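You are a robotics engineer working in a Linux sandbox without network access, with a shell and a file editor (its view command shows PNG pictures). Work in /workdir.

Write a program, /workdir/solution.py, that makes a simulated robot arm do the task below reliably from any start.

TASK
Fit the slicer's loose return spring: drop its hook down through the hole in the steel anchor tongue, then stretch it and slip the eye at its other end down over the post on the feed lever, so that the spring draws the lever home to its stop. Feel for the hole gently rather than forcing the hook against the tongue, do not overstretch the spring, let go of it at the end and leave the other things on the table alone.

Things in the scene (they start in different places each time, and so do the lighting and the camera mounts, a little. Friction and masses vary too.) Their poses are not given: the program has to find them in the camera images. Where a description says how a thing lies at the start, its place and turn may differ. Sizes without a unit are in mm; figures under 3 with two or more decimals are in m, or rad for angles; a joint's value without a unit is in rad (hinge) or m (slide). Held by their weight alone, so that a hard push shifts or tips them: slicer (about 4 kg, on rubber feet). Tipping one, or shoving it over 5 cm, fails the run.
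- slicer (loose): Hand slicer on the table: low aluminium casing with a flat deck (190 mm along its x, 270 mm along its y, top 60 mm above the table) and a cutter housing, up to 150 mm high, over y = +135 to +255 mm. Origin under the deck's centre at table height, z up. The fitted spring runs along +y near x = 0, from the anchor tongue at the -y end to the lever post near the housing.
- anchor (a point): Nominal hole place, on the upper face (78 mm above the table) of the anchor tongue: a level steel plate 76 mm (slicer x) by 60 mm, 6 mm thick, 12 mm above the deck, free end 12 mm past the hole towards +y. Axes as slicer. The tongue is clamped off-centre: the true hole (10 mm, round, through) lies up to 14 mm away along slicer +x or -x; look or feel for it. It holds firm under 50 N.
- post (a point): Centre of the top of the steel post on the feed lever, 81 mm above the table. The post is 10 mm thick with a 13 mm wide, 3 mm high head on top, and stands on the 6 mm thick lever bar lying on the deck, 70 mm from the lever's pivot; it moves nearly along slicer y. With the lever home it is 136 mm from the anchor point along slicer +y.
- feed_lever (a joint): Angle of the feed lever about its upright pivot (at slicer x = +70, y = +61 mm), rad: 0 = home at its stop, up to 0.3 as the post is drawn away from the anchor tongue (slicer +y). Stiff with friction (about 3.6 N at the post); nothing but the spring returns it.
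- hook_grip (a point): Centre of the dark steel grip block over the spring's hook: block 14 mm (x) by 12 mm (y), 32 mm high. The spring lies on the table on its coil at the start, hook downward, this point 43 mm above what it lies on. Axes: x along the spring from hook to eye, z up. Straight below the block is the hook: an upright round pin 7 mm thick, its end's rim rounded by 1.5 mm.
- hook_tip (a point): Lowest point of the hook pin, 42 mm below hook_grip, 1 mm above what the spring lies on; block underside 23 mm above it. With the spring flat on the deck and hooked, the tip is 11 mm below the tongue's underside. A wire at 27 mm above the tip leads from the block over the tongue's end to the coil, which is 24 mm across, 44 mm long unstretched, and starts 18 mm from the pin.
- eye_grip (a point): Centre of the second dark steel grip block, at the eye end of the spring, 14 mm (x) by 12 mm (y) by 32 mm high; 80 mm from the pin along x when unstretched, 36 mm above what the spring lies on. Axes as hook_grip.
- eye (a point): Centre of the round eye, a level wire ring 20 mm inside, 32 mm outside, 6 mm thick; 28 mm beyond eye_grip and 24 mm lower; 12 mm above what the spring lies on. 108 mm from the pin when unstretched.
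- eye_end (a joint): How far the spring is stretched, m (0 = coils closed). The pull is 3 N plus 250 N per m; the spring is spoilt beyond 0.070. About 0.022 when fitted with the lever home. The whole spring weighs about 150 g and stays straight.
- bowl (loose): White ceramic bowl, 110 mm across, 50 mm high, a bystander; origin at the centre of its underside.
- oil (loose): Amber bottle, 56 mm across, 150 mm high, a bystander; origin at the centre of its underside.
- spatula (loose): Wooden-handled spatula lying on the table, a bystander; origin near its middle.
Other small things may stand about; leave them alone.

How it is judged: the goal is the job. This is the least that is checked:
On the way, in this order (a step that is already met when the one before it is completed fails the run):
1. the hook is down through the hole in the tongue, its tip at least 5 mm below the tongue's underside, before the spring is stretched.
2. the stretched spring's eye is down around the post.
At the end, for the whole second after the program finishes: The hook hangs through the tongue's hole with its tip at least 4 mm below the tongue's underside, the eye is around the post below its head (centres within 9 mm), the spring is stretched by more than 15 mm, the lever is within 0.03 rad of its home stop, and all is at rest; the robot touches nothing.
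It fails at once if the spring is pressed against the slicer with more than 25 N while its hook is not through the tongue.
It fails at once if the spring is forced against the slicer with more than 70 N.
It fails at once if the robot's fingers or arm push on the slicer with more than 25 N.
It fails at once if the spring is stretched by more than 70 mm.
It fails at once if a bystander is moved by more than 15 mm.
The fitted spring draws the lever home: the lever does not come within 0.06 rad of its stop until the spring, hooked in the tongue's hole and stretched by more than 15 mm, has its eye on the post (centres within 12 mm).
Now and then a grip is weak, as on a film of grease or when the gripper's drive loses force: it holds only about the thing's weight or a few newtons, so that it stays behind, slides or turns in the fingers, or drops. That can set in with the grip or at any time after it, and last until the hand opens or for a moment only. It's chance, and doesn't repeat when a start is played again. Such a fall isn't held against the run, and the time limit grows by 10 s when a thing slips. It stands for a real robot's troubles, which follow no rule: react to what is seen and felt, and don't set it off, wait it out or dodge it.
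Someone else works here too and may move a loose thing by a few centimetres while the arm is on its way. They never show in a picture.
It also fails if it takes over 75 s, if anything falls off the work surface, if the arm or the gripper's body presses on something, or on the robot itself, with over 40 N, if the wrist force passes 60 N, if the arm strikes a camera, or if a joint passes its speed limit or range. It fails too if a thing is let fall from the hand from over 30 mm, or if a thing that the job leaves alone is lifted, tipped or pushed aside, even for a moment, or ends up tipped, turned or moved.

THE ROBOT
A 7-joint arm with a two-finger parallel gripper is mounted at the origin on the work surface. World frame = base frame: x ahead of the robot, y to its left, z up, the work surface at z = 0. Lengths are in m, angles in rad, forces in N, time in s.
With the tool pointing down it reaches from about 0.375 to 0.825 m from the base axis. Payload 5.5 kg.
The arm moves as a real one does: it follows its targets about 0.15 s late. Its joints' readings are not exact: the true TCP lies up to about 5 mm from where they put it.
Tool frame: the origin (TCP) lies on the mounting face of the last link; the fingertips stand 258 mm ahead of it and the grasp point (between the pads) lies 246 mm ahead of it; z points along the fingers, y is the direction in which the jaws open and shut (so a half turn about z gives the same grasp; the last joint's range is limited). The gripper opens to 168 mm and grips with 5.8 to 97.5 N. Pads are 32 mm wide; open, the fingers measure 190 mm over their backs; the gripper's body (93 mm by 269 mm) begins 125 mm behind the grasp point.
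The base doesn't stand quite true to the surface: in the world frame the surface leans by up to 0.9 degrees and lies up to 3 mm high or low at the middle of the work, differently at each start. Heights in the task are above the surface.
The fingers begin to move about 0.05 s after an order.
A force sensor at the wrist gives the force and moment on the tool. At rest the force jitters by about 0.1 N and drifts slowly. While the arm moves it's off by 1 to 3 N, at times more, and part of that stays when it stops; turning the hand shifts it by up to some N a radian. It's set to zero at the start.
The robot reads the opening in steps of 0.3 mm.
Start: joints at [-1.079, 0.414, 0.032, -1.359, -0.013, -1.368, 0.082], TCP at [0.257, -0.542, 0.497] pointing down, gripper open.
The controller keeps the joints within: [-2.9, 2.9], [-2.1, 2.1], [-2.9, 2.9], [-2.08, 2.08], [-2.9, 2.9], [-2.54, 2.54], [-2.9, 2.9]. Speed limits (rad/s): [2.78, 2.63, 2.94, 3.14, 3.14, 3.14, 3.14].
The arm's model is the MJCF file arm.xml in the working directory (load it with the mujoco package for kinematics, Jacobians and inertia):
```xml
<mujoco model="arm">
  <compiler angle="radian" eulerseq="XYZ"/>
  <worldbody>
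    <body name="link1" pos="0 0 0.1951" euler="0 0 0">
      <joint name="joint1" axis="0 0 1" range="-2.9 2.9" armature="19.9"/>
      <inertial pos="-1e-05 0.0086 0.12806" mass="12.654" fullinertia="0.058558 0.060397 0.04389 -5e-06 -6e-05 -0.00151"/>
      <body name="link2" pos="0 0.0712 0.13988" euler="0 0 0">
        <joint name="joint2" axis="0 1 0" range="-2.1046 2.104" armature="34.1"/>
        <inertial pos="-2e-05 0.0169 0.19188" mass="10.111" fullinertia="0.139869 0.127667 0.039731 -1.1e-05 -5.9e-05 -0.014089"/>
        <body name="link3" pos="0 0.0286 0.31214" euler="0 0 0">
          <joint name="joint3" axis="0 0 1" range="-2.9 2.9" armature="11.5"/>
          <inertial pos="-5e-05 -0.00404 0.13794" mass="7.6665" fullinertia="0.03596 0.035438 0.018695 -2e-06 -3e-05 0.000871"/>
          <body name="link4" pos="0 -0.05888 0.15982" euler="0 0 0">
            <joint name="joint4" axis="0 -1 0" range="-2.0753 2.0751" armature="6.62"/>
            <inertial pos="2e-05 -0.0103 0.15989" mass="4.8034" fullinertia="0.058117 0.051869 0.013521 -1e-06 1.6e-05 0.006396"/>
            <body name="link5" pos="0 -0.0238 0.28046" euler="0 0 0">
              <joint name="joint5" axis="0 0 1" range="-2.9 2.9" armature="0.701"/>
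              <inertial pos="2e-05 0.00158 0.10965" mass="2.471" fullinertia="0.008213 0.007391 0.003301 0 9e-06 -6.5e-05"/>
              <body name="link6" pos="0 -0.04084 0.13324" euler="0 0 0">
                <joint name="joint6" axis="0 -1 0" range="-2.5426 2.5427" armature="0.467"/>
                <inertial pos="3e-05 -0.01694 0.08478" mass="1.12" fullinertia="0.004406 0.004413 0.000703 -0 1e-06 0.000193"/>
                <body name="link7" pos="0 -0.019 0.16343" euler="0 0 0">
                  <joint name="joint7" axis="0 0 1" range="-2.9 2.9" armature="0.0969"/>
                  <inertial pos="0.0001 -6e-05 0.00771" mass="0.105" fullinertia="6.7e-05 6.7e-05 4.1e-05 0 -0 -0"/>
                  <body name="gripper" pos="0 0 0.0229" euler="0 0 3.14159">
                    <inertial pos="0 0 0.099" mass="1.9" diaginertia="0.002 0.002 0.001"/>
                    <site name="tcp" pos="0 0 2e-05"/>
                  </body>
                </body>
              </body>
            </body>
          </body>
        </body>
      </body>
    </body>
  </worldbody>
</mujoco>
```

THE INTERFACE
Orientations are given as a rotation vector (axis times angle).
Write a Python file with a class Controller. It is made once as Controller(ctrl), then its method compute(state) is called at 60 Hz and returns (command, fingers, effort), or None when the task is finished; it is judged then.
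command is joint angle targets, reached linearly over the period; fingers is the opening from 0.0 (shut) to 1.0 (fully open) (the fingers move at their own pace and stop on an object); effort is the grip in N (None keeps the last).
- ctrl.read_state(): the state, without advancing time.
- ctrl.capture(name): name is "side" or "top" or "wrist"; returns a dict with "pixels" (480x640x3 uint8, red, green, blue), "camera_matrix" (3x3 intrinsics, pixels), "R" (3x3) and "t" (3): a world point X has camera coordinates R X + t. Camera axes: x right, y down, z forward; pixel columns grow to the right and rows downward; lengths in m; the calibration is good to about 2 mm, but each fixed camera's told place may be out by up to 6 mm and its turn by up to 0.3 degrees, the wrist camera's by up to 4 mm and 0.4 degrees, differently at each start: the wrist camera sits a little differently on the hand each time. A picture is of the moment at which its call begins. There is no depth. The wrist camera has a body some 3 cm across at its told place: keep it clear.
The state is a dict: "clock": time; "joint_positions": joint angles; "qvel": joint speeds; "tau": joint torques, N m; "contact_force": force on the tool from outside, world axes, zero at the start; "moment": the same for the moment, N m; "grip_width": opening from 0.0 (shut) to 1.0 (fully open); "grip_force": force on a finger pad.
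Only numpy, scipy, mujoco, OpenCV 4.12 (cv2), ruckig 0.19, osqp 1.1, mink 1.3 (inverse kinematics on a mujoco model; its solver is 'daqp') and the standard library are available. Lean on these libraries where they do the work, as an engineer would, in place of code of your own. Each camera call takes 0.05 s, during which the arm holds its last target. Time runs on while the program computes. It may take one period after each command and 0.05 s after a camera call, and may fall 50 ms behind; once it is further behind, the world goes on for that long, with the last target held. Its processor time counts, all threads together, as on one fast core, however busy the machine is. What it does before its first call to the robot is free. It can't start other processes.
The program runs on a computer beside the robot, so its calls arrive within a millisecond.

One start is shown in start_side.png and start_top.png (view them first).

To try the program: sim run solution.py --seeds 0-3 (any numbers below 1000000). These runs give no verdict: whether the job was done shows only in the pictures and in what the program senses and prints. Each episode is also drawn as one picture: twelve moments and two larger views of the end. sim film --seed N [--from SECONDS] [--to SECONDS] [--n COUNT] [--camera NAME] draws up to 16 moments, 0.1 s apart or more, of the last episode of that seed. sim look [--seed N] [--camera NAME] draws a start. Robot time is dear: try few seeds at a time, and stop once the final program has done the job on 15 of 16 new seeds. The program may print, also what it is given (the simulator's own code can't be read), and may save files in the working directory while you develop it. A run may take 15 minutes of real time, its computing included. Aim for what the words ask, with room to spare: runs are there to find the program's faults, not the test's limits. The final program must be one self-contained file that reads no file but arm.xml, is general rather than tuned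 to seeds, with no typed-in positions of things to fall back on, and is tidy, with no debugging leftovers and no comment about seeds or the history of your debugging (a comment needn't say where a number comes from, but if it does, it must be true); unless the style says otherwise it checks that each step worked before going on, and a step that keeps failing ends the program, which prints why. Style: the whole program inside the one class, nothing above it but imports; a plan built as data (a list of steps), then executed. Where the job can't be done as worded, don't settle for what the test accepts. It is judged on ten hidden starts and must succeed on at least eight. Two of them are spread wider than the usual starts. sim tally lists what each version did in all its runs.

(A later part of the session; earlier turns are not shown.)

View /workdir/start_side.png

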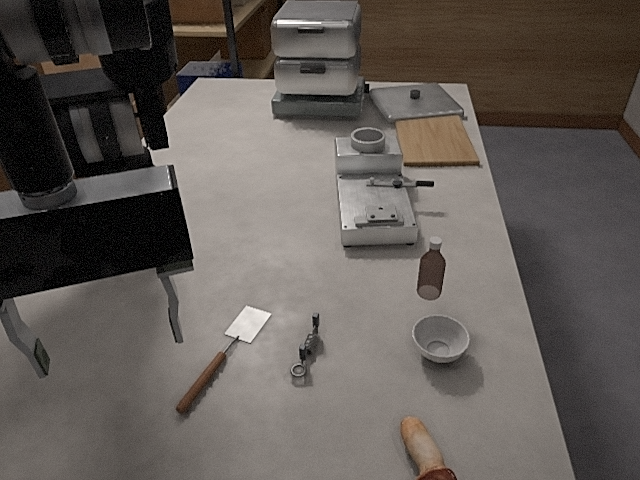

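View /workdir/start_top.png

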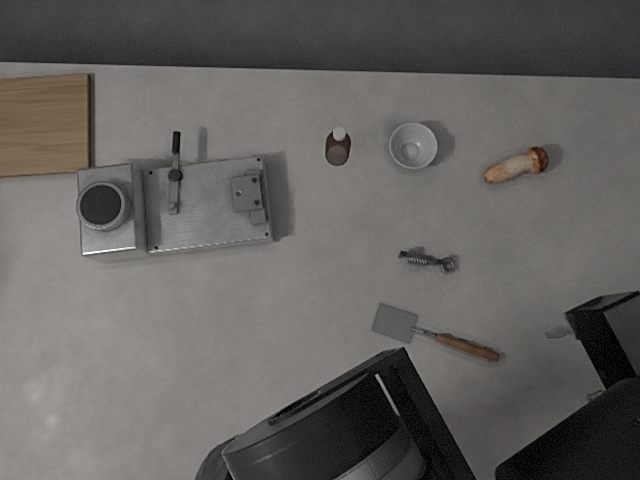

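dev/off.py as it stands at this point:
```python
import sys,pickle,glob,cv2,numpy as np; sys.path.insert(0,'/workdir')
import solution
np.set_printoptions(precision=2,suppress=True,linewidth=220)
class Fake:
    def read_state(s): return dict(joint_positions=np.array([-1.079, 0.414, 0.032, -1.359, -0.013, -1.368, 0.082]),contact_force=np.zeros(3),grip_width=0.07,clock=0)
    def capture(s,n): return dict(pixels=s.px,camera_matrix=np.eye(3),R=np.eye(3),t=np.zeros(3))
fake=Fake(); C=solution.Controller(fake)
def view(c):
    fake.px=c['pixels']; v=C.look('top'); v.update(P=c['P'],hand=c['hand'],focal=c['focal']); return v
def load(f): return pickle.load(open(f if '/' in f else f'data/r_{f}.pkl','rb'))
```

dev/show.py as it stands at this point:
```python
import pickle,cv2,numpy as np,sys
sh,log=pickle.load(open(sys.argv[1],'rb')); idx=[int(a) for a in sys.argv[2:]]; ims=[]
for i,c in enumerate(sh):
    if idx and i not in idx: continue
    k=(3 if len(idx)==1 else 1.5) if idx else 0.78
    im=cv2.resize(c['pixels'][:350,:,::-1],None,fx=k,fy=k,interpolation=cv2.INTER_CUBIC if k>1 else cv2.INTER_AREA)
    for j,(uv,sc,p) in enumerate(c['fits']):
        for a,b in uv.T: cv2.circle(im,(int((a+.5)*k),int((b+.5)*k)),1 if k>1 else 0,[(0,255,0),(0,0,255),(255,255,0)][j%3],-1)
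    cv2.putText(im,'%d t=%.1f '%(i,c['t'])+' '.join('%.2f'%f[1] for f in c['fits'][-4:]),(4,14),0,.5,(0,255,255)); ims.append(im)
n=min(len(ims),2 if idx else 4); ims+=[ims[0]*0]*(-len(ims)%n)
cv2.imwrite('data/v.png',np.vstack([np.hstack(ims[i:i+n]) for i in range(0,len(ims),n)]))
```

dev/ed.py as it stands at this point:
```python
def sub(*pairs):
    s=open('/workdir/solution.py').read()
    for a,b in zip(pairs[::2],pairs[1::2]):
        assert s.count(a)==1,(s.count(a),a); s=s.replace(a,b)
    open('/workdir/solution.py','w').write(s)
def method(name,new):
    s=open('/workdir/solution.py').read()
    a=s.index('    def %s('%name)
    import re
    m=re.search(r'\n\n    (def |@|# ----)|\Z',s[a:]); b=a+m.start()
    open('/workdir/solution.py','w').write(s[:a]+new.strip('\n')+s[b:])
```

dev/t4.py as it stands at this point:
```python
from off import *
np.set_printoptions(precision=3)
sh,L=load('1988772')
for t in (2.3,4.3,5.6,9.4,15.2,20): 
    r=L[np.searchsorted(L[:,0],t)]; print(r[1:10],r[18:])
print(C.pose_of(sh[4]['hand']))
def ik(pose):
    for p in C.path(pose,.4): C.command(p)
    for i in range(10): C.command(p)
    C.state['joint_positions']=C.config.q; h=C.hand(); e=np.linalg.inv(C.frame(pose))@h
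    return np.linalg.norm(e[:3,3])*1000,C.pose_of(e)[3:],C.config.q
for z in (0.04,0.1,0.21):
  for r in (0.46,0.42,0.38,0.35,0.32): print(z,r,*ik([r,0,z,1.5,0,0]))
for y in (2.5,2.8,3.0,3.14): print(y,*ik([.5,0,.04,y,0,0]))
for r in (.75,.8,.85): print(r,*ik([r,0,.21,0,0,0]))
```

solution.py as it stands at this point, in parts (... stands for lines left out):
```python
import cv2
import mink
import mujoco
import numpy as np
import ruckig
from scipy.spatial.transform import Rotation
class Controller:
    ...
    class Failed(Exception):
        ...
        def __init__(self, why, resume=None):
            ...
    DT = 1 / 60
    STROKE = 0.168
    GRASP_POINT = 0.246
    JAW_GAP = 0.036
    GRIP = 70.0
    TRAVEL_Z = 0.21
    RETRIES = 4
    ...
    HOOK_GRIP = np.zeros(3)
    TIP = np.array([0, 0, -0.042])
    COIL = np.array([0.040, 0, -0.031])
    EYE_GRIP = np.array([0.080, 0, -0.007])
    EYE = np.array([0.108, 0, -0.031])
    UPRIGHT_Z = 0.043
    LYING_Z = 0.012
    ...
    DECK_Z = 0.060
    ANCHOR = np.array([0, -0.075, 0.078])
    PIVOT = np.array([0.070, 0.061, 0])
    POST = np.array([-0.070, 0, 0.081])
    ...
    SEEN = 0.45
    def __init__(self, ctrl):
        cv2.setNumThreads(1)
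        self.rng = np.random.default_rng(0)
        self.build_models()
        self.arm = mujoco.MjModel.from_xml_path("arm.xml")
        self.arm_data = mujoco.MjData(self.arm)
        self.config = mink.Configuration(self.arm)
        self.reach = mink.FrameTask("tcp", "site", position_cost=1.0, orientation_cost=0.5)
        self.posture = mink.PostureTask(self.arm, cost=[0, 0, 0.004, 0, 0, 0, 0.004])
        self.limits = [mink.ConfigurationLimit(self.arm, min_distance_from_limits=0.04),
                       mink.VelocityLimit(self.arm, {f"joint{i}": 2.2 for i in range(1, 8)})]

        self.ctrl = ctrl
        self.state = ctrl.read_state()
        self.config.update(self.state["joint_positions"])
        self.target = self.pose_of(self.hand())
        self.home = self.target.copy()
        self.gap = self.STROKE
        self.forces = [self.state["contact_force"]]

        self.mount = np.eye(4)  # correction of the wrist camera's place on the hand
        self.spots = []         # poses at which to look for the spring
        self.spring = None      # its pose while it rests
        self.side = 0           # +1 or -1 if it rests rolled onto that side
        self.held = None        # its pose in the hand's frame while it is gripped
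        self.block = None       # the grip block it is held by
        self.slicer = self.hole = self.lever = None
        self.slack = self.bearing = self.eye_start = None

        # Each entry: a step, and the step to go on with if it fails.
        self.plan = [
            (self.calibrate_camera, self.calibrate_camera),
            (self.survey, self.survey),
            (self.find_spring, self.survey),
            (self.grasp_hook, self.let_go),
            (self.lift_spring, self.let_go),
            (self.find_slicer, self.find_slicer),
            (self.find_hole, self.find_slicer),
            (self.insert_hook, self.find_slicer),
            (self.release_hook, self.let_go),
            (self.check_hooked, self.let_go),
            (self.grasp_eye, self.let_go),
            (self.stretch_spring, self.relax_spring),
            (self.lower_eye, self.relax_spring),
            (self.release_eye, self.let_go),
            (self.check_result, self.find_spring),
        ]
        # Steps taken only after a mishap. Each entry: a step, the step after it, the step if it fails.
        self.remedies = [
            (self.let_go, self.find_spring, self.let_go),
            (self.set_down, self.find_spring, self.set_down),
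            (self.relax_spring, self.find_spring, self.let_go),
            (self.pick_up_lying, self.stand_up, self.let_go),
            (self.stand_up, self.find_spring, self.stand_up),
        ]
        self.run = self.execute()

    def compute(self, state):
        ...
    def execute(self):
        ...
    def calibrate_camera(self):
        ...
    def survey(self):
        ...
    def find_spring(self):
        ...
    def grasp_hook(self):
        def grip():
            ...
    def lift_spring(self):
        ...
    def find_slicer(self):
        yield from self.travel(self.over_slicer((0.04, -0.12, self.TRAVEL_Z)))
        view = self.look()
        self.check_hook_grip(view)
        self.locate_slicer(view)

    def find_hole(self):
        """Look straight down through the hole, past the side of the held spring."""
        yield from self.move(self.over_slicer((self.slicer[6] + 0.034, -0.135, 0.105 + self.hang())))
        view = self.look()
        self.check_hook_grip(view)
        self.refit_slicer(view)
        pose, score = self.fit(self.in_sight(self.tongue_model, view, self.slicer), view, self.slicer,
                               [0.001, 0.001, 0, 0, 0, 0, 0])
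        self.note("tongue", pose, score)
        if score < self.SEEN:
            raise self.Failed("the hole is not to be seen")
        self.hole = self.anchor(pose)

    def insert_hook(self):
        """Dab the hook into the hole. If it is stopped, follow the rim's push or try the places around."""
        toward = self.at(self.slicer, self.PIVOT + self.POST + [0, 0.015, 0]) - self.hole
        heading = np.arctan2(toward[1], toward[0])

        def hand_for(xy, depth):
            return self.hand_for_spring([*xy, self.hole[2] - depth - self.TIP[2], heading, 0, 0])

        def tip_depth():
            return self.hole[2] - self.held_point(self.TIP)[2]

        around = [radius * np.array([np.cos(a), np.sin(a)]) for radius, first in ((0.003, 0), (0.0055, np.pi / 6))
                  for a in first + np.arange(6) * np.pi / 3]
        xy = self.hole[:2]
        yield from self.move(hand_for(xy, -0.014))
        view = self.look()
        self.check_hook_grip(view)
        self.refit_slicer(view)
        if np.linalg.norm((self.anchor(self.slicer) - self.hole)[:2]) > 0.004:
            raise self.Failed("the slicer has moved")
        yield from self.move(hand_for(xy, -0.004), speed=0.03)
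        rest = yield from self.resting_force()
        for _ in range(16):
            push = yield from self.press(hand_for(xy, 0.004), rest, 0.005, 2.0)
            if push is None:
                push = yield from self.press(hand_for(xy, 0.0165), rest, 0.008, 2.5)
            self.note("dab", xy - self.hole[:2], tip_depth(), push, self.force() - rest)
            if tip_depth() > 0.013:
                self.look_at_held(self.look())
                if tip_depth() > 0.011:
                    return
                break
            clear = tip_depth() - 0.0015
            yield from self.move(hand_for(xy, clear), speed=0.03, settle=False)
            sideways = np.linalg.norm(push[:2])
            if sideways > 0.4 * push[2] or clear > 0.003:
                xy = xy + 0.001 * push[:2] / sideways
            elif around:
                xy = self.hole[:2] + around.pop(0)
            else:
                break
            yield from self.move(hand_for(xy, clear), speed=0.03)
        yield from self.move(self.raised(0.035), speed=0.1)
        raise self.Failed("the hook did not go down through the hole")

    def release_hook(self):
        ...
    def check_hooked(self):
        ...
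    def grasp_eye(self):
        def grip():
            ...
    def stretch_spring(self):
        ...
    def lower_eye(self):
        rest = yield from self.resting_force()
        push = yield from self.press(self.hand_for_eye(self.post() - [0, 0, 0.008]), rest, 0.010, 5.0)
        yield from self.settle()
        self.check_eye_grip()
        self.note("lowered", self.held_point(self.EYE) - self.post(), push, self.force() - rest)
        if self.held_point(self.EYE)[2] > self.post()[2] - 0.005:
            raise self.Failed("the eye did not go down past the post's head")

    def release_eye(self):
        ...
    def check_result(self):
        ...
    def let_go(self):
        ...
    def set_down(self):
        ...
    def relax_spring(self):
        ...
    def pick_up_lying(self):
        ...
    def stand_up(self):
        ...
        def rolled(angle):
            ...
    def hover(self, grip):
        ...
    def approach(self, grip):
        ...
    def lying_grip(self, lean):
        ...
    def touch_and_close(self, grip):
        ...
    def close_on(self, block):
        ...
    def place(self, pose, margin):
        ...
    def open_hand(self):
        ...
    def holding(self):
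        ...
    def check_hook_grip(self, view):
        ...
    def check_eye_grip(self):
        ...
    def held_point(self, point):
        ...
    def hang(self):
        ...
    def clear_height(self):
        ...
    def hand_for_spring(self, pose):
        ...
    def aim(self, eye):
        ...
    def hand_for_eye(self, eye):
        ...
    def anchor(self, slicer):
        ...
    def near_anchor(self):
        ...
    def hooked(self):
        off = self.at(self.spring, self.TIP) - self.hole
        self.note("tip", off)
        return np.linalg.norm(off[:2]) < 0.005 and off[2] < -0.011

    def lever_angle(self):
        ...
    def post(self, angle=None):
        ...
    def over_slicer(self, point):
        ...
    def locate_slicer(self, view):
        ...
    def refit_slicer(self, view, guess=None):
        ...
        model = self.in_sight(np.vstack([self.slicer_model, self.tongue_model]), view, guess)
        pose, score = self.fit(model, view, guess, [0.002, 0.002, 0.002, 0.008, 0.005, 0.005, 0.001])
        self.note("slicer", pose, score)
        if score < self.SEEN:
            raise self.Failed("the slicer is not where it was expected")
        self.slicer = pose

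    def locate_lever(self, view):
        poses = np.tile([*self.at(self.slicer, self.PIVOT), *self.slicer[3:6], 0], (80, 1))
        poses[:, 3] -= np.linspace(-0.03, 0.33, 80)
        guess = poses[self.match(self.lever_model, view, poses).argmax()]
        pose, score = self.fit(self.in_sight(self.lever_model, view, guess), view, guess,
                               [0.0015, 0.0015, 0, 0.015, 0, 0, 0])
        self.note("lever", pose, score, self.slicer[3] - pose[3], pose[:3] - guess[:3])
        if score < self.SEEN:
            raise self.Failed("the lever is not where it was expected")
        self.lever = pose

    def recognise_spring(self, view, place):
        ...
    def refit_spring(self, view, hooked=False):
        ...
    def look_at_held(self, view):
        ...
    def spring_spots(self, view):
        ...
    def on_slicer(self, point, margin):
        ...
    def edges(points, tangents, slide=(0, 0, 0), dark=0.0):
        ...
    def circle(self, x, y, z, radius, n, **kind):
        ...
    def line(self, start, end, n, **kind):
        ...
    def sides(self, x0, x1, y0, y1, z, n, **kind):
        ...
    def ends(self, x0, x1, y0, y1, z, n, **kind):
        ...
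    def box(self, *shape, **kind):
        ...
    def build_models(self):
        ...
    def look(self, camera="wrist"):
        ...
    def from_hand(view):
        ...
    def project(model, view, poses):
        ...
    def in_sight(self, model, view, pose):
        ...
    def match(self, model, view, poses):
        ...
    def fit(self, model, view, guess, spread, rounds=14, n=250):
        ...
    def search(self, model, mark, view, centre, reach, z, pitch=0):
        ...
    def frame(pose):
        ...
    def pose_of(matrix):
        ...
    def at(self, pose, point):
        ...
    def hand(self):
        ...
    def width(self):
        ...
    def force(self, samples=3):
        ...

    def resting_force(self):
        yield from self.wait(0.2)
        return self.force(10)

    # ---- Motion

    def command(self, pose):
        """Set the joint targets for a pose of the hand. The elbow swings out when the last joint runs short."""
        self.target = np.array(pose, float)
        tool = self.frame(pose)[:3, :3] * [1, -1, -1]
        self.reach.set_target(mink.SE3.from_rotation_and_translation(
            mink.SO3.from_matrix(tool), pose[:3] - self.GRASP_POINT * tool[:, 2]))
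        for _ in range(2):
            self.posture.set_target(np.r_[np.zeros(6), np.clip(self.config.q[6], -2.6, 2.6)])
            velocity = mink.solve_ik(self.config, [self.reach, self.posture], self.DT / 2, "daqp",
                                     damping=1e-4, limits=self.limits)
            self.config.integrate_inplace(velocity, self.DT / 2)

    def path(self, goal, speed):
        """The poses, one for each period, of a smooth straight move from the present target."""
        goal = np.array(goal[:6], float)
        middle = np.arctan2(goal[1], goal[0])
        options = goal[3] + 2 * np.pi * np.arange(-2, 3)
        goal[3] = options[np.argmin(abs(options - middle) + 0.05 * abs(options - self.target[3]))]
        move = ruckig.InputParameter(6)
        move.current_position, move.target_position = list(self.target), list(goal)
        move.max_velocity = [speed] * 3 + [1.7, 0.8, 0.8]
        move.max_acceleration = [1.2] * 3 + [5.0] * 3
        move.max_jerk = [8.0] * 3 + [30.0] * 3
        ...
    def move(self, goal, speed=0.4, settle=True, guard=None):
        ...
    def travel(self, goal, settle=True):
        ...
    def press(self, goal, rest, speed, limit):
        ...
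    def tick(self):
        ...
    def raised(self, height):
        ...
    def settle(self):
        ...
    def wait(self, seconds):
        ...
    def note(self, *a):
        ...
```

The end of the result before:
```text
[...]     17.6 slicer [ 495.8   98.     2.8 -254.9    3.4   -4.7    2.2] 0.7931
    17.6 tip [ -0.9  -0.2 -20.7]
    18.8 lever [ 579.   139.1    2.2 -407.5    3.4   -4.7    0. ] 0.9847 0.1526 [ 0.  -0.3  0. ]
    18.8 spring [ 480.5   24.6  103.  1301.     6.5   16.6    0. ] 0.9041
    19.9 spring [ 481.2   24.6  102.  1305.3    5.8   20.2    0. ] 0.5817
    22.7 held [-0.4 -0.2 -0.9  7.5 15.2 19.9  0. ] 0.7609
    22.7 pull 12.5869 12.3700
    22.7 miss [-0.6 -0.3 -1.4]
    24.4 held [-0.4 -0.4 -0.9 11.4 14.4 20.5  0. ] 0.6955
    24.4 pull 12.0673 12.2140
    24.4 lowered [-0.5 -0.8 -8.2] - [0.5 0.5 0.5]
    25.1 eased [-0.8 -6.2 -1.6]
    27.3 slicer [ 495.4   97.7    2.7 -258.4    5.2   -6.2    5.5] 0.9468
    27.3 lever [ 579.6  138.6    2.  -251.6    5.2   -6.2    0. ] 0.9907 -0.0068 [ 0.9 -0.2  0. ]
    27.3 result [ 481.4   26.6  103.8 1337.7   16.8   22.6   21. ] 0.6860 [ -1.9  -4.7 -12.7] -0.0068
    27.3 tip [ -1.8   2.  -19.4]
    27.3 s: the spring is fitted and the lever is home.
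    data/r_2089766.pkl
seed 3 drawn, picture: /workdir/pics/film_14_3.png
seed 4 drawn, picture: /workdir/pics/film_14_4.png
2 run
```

```bash
cd /workdir; cat > dev/t6.py <<'E'
from off import *
np.set_printoptions(precision=3)
sh,L=load('2095294')
for t in np.arange(28,32,.2):
    r=L[np.searchsorted(L[:,0],t)]; C.state['joint_positions']=r[18:]; print(r[0],(r[7:10]-r[1:4])*1000,r[4:7],C.pose_of(C.hand())[3:],r[10:13],r[18:])
E
python dev/t6.py; python dev/show.py data/r_2089766.pkl 9 10 11 12 13 14 15
```

View /workdir/data/v.png

```text
28.0083 [-0.66   0.578 -0.987] [ 1.544 -0.     0.   ] [1.546 0.001 0.001] [-2.352 -1.671 -0.443] [ 0.429  0.251 -0.085 -2.035  0.028 -0.858 -1.217]
28.2083 [ 0.05  -0.494 -0.298] [ 1.544 -0.     0.   ] [ 1.543 -0.    -0.   ] [-2.302 -2.027 -0.22 ] [ 0.426  0.25  -0.085 -2.035  0.028 -0.858 -1.217]
28.4083 [ 0.279  0.135 -0.025] [ 1.544 -0.     0.   ] [ 1.544 -0.001 -0.001] [-2.269 -1.472 -0.29 ] [ 0.425  0.249 -0.083 -2.035  0.028 -0.858 -1.217]
28.6083 [ 0.242  0.29  -0.042] [ 1.544 -0.     0.   ] [ 1.544 -0.001 -0.001] [-1.909 -1.554  0.014] [ 0.425  0.249 -0.083 -2.035  0.028 -0.858 -1.217]
28.8083 [ 0.203  0.328 -0.052] [ 1.544 -0.     0.   ] [ 1.544 -0.001 -0.   ] [-2.139 -1.841  0.108] [ 0.425  0.249 -0.083 -2.035  0.028 -0.858 -1.217]
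29.0083 [ 0.341  0.533 -2.247] [ 1.544 -0.03   0.   ] [ 1.544 -0.001 -0.001] [-1.979 -1.391 -1.207] [ 0.424  0.248 -0.082 -2.035  0.028 -0.858 -1.218]
29.2083 [-0.452  3.698 -7.167] [ 1.544 -0.137  0.001] [ 1.553 -0.056  0.001] [-3.992 -3.618 -2.005] [ 0.372  0.234 -0.082 -2.036  0.097 -0.859 -1.324]
29.4083 [ 1.328 -1.608 -1.288] [ 1.544 -0.163  0.001] [ 1.539 -0.142 -0.002] [-4.256  5.786  0.118] [ 0.26   0.211 -0.07  -2.036  0.199 -0.872 -1.473]
29.6083 [ 1.179 -8.421 -0.082] [ 1.542 -0.157  0.001] [ 1.538 -0.159 -0.002] [-4.326 -0.192 -1.676] [ 0.236  0.207 -0.063 -2.036  0.22  -0.876 -1.503]
29.8083 [-0.611 -9.821 -0.482] [ 1.539 -0.149  0.001] [ 1.537 -0.155  0.002] [-2.707 -6.366 -2.401] [ 0.252  0.207 -0.052 -2.036  0.211 -0.876 -1.47 ]
30.0083 [-2.291 -8.416 -0.397] [ 1.537 -0.14   0.001] [ 1.539 -0.146  0.005] [-1.341 -8.833 -1.696] [ 0.272  0.205 -0.034 -2.036  0.194 -0.876 -1.423]
30.2083 [-2.37  -8.921 -0.444] [ 1.534 -0.132  0.001] [ 1.537 -0.136  0.005] [ -1.402 -11.496  -2.113] [ 0.285  0.204 -0.013 -2.036  0.175 -0.873 -1.375]
30.4083 [-3.357 -3.716 -0.629] [ 1.533 -0.129  0.001] [ 1.536 -0.128  0.006] [ -0.234 -13.142  -2.155] [ 0.303  0.204 -0.    -2.036  0.161 -0.871 -1.335]
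30.6083 [-3.764 -1.919 -0.645] [ 1.533 -0.129  0.001] [ 1.535 -0.126  0.006] [  0.355 -13.64   -2.175] [ 0.309  0.204  0.    -2.036  0.157 -0.871 -1.326]
30.8083 [-3.276 -2.073 -2.232] [ 1.533 -0.129  0.001] [ 1.534 -0.126  0.006] [  0.348 -13.266  -2.445] [ 0.309  0.204  0.    -2.036  0.157 -0.871 -1.325]
31.0083 [-3.194 -1.875 -1.945] [ 1.533 -0.129  0.001] [ 1.534 -0.126  0.005] [  0.272 -13.392  -2.641] [ 0.309  0.203  0.    -2.036  0.157 -0.871 -1.324]
31.2083 [-3.047 -1.792 -2.143] [ 1.533 -0.129  0.001] [ 1.534 -0.126  0.005] [  0.245 -13.388  -2.937] [ 0.309  0.202  0.    -2.036  0.157 -0.871 -1.324]
31.4083 [-2.867 -1.751 -1.939] [ 1.533 -0.129  0.001] [ 1.534 -0.126  0.004] [ -0.01  -13.382  -3.21 ] [ 0.309  0.202  0.    -2.036  0.157 -0.871 -1.324]
31.6083 [-0.252  0.193 -1.627] [ 1.554 -0.13   0.001] [ 1.541 -0.126  0.002] [ -1.292 -13.418  -3.717] [ 0.309  0.201  0.    -2.036  0.157 -0.871 -1.33 ]
31.8083 [-0.505  3.276 -0.525] [ 1.553 -0.133  0.001] [ 1.557 -0.127 -0.   ] [ -3.33  -13.019  -5.007] [ 0.309  0.199  0.    -2.036  0.157 -0.873 -1.347]
```

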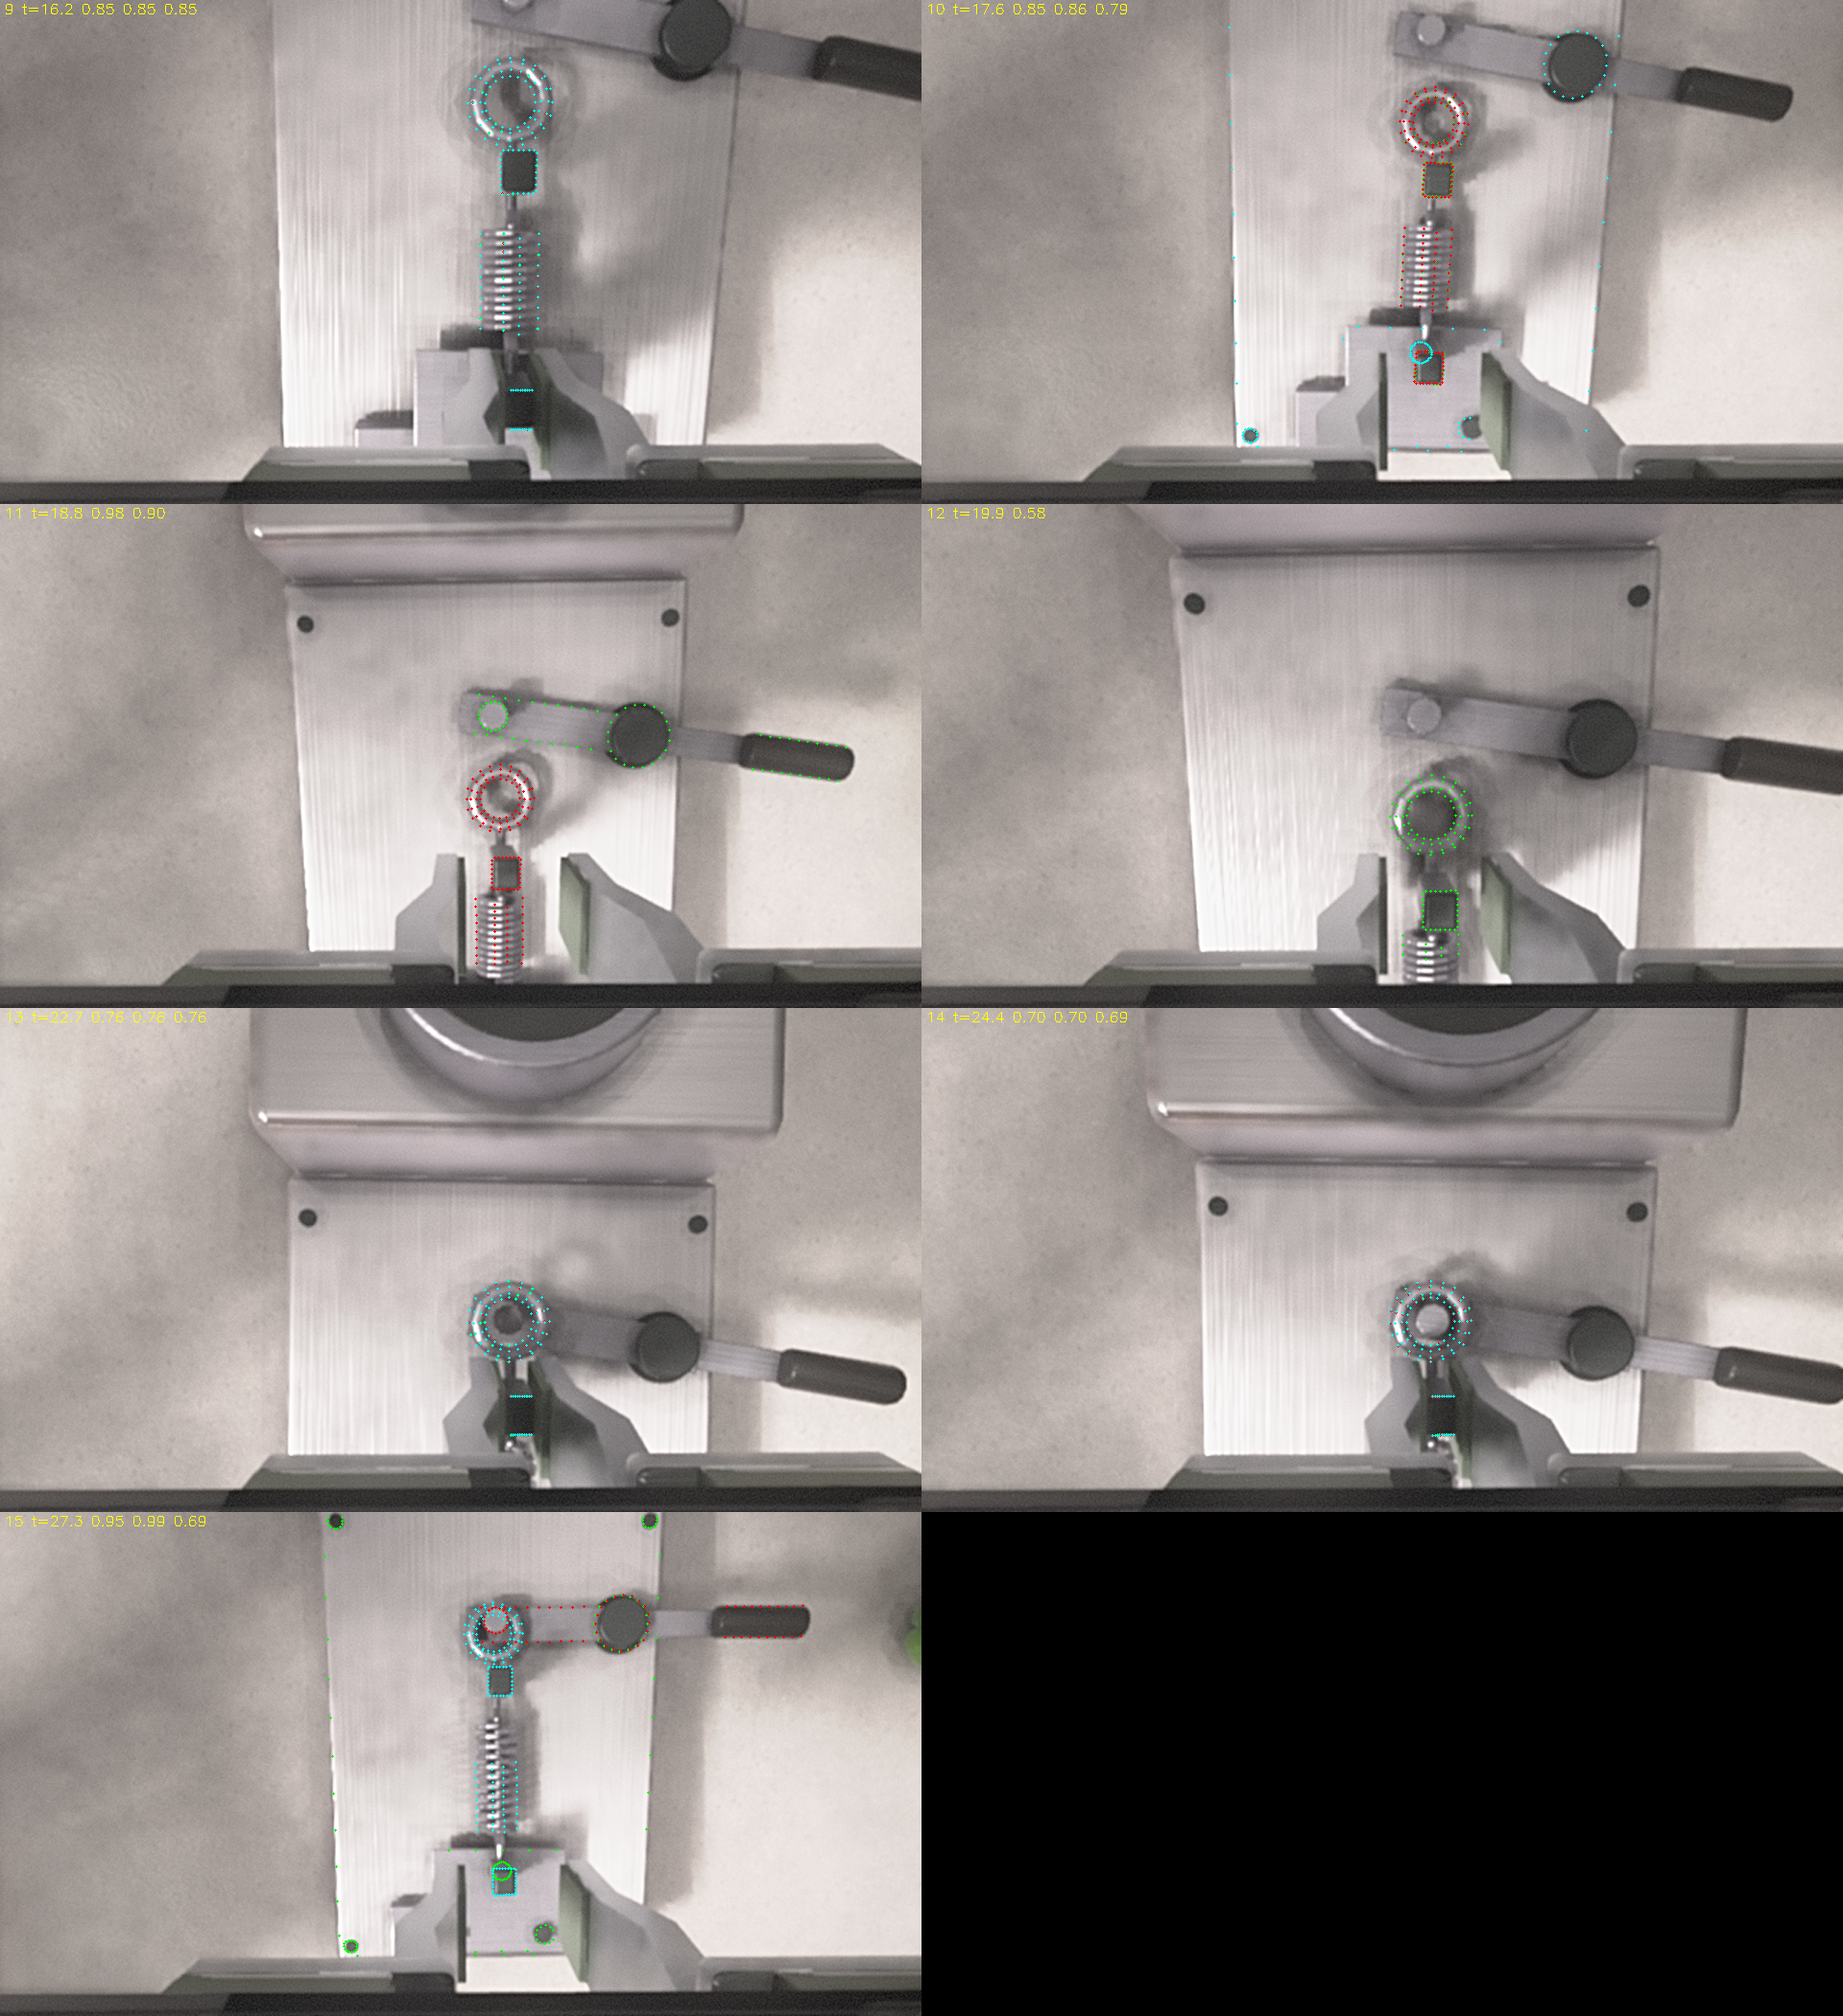

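```bash
cd /workdir; python - <<'E'
import sys; sys.path.insert(0,'dev')
from ed import *
method('command','''
    def command(self, pose):
        """Set the joint targets for a pose of the hand.

        The elbow swings out when the wrist is close to the shoulder or the last joint runs short.
        """
        self.target = np.array(pose, float)
        tool = self.frame(pose)[:3, :3] * [1, -1, -1]
        tcp = pose[:3] - self.GRASP_POINT * tool[:, 2]
        self.reach.set_target(mink.SE3.from_rotation_and_translation(mink.SO3.from_matrix(tool), tcp))
        shoulder_to_wrist = np.linalg.norm(tcp - 0.186 * tool[:, 2] - [0, 0, 0.335])
        swing = np.interp(shoulder_to_wrist, [0.38, 0.50], [-0.8, 0])
        for _ in range(2):
            self.posture.set_target(np.array([0, 0, swing, 0, 0, 0, np.clip(self.config.q[6], -2.6, 2.6)]))
            velocity = mink.solve_ik(self.config, [self.reach, self.posture], self.DT / 2, "daqp",
                                     damping=1e-4, limits=self.limits)
            self.config.integrate_inplace(velocity, self.DT / 2)
''')
sub("min_distance_from_limits=0.04","min_distance_from_limits=0.03",
"hand_for(xy, 0.0165)","hand_for(xy, 0.019)","self.post() - [0, 0, 0.008]","self.post() - [0, 0, 0.009]","off[2] < -0.011","off[2] < -0.013",
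"""        self.check_hook_grip(view)
        self.refit_slicer(view)
        if np.linalg.norm((self.anchor(self.slicer) - self.hole)[:2]) > 0.004:
            raise self.Failed("the slicer has moved")
""","""        self.check_hook_grip(view)
        if not self.slicer_in_place(view):
            raise self.Failed("the slicer has moved")
""",
"""        self.refit_slicer(view)
        if self.hole is None or np.linalg.norm(self.anchor(self.slicer) - self.hole) > 0.004:
            self.hole = self.anchor(self.slicer)
""","""        if self.hole is None or not self.slicer_in_place(view):
            self.locate_slicer(view)
            self.hole = self.anchor(self.slicer)
""",
"    def locate_lever(self, view):","""    def slicer_in_place(self, view):
        model = self.in_sight(self.slicer_model, view, self.slicer)
        pose, score = self.fit(model, view, self.slicer, [0.002, 0.002, 0.002, 0.005, 0, 0, 0])
        self.note("in place", self.anchor(pose) - self.hole, score)
        return score > self.SEEN and np.linalg.norm((self.anchor(pose) - self.hole)[:2]) < 0.004

    def locate_lever(self, view):""")
E
cat > dev/t4.py <<'E'
from off import *
np.set_printoptions(precision=2)
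q0=fake.read_state()['joint_positions']
def go(pose,sp=.4):
    worst=0; vm=0
    for p in C.path(pose,sp):
        q=C.config.q; C.command(p); vm=max(vm,abs(C.config.q-q).max()*60)
        C.state['joint_positions']=C.config.q; e=np.linalg.norm(C.hand()[:3,3]-p[:3])*1000; worst=max(worst,e)
    return e,worst,vm
def reset(): C.config.update(q0); C.target=C.home.copy()
for x,y in ((.33,.2),(.36,.1),(.38,0.02),(.41,.1),(.45,.0),(.55,.2),(.7,0),(.76,.2)):
  for yaw in (-.45,0,.35):
    reset(); C.slicer=np.array([x,y,0,yaw,0,0,0]); r=[]
    def P(p,pitch=0,dy=0): a=C.over_slicer(p); a[4]=pitch; a[3]+=dy; return a
    rad=np.clip(np.arctan2(y,x)-yaw,-.3,.3)
    for p in (P((.04,-.12,.21)),P((0,-.075,.1)),P((0,.005,.095)),P((0,.005,.11),-.16),P((0,.05,.11),-.13),P((0,.05,.095)),P((-.05,-.035,.21)),P((-.05,-.035,.11),-1),P((0,-.03,.21),0,rad),P((.04,-.03,.08),-.6,rad),P((.04,0,.11),.77,rad)): r.append(go(p))
    r=np.array(r); print(x,y,yaw,r[:,1].round(1),r[:,2].max().round(1))
for x,y in ((.3,-.2),(.35,-.1),(.37,0),(.3,-.4),(.7,-.35)):
  o=[]
  for yaw in np.arange(-3.1,3.2,.7):
    reset(); r=np.array([go([x,y,.21,yaw,0,0]),go([x,y,.035,yaw,0,0],.25),go([x,y,.21,yaw,0,0]),go([.5,0,.21,1.57,0,0])]); o.append(r[:,1].max())
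  print(x,y,np.array(o))
E
python dev/t4.py
```

```text
0.33 0.2 -0.45 [  5.2   1.8   0.    0.    0.    0.    0.  159.6 137.6  26.9   3.9] 2.2
0.33 0.2 0 [ 0.   2.6  0.   0.   0.   0.   0.  33.3 33.3  0.   0. ] 2.2
0.33 0.2 0.35 [0. 0. 0. 0. 0. 0. 0. 0. 0. 0. 0.] 2.0
0.36 0.1 -0.45 [ 0.   4.9  0.   0.   0.   0.   0.  91.6 77.4  0.   0.1] 2.2
0.36 0.1 0 [0.  2.1 0.  0.  0.  0.  0.  0.  0.  0.  0. ] 2.2
0.36 0.1 0.35 [0. 0. 0. 0. 0. 0. 0. 0. 0. 0. 0.] 1.6
0.38 0.02 -0.45 [ 0.   3.2  0.   0.   0.   0.   0.  28.9 27.1  0.   0. ] 2.2
0.38 0.02 0 [0. 0. 0. 0. 0. 0. 0. 0. 0. 0. 0.] 1.6
0.38 0.02 0.35 [0. 0. 0. 0. 0. 0. 0. 0. 0. 0. 0.] 1.5
0.41 0.1 -0.45 [ 0.   0.   0.   0.   0.   0.   0.  46.7 46.7  0.   0. ] 2.2
0.41 0.1 0 [0. 0. 0. 0. 0. 0. 0. 0. 0. 0. 0.] 1.5
0.41 0.1 0.35 [0. 0. 0. 0. 0. 0. 0. 0. 0. 0. 0.] 1.4
0.45 0.0 -0.45 [0. 0. 0. 0. 0. 0. 0. 0. 0. 0. 0.] 1.8
0.45 0.0 0 [0. 0. 0. 0. 0. 0. 0. 0. 0. 0. 0.] 1.3
0.45 0.0 0.35 [0. 0. 0. 0. 0. 0. 0. 0. 0. 0. 0.] 1.3
0.55 0.2 -0.45 [0.  0.  0.  0.  0.  0.  0.  3.6 0.1 0.  0. ] 2.2
0.55 0.2 0 [0. 0. 0. 0. 0. 0. 0. 0. 0. 0. 0.] 1.2
0.55 0.2 0.35 [0. 0. 0. 0. 0. 0. 0. 0. 0. 0. 0.] 1.1
0.7 0 -0.45 [0. 0. 0. 0. 0. 0. 0. 0. 0. 0. 0.] 1.1
0.7 0 0 [0. 0. 0. 0. 0. 0. 0. 0. 0. 0. 0.] 1.2
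0.7 0 0.35 [0. 0. 0. 0. 0. 0. 0. 0. 0. 0. 0.] 1.4
0.76 0.2 -0.45 [ 0.   0.   0.   0.   0.   0.   0.   0.   0.   0.  56.2] 2.2
0.76 0.2 0 [0. 0. 0. 0. 0. 0. 0. 0. 0. 0. 0.] 1.4
0.76 0.2 0.35 [4.1 1.8 0.  0.  0.  0.  0.  0.  0.  0.  0. ] 2.2
0.3 -0.2 [ 0.13  0.8   0.04  0.04  0.04  0.04  0.04  0.03 54.08  0.15]
0.35 -0.1 [ 1.49  0.18  0.04  0.04  0.04  0.04  0.04  0.04 22.72  1.7 ]
0.37 0 [6.13 0.03 0.03 0.03 0.03 0.03 0.03 0.03 0.03 6.13]
0.3 -0.4 [0.05 0.04 0.02 0.   0.   0.02 0.02 0.02 0.05 0.05]
0.7 -0.35 [0.05 0.05 0.03 0.02 0.01 0.01 0.03 0.03 0.04 0.05]
```

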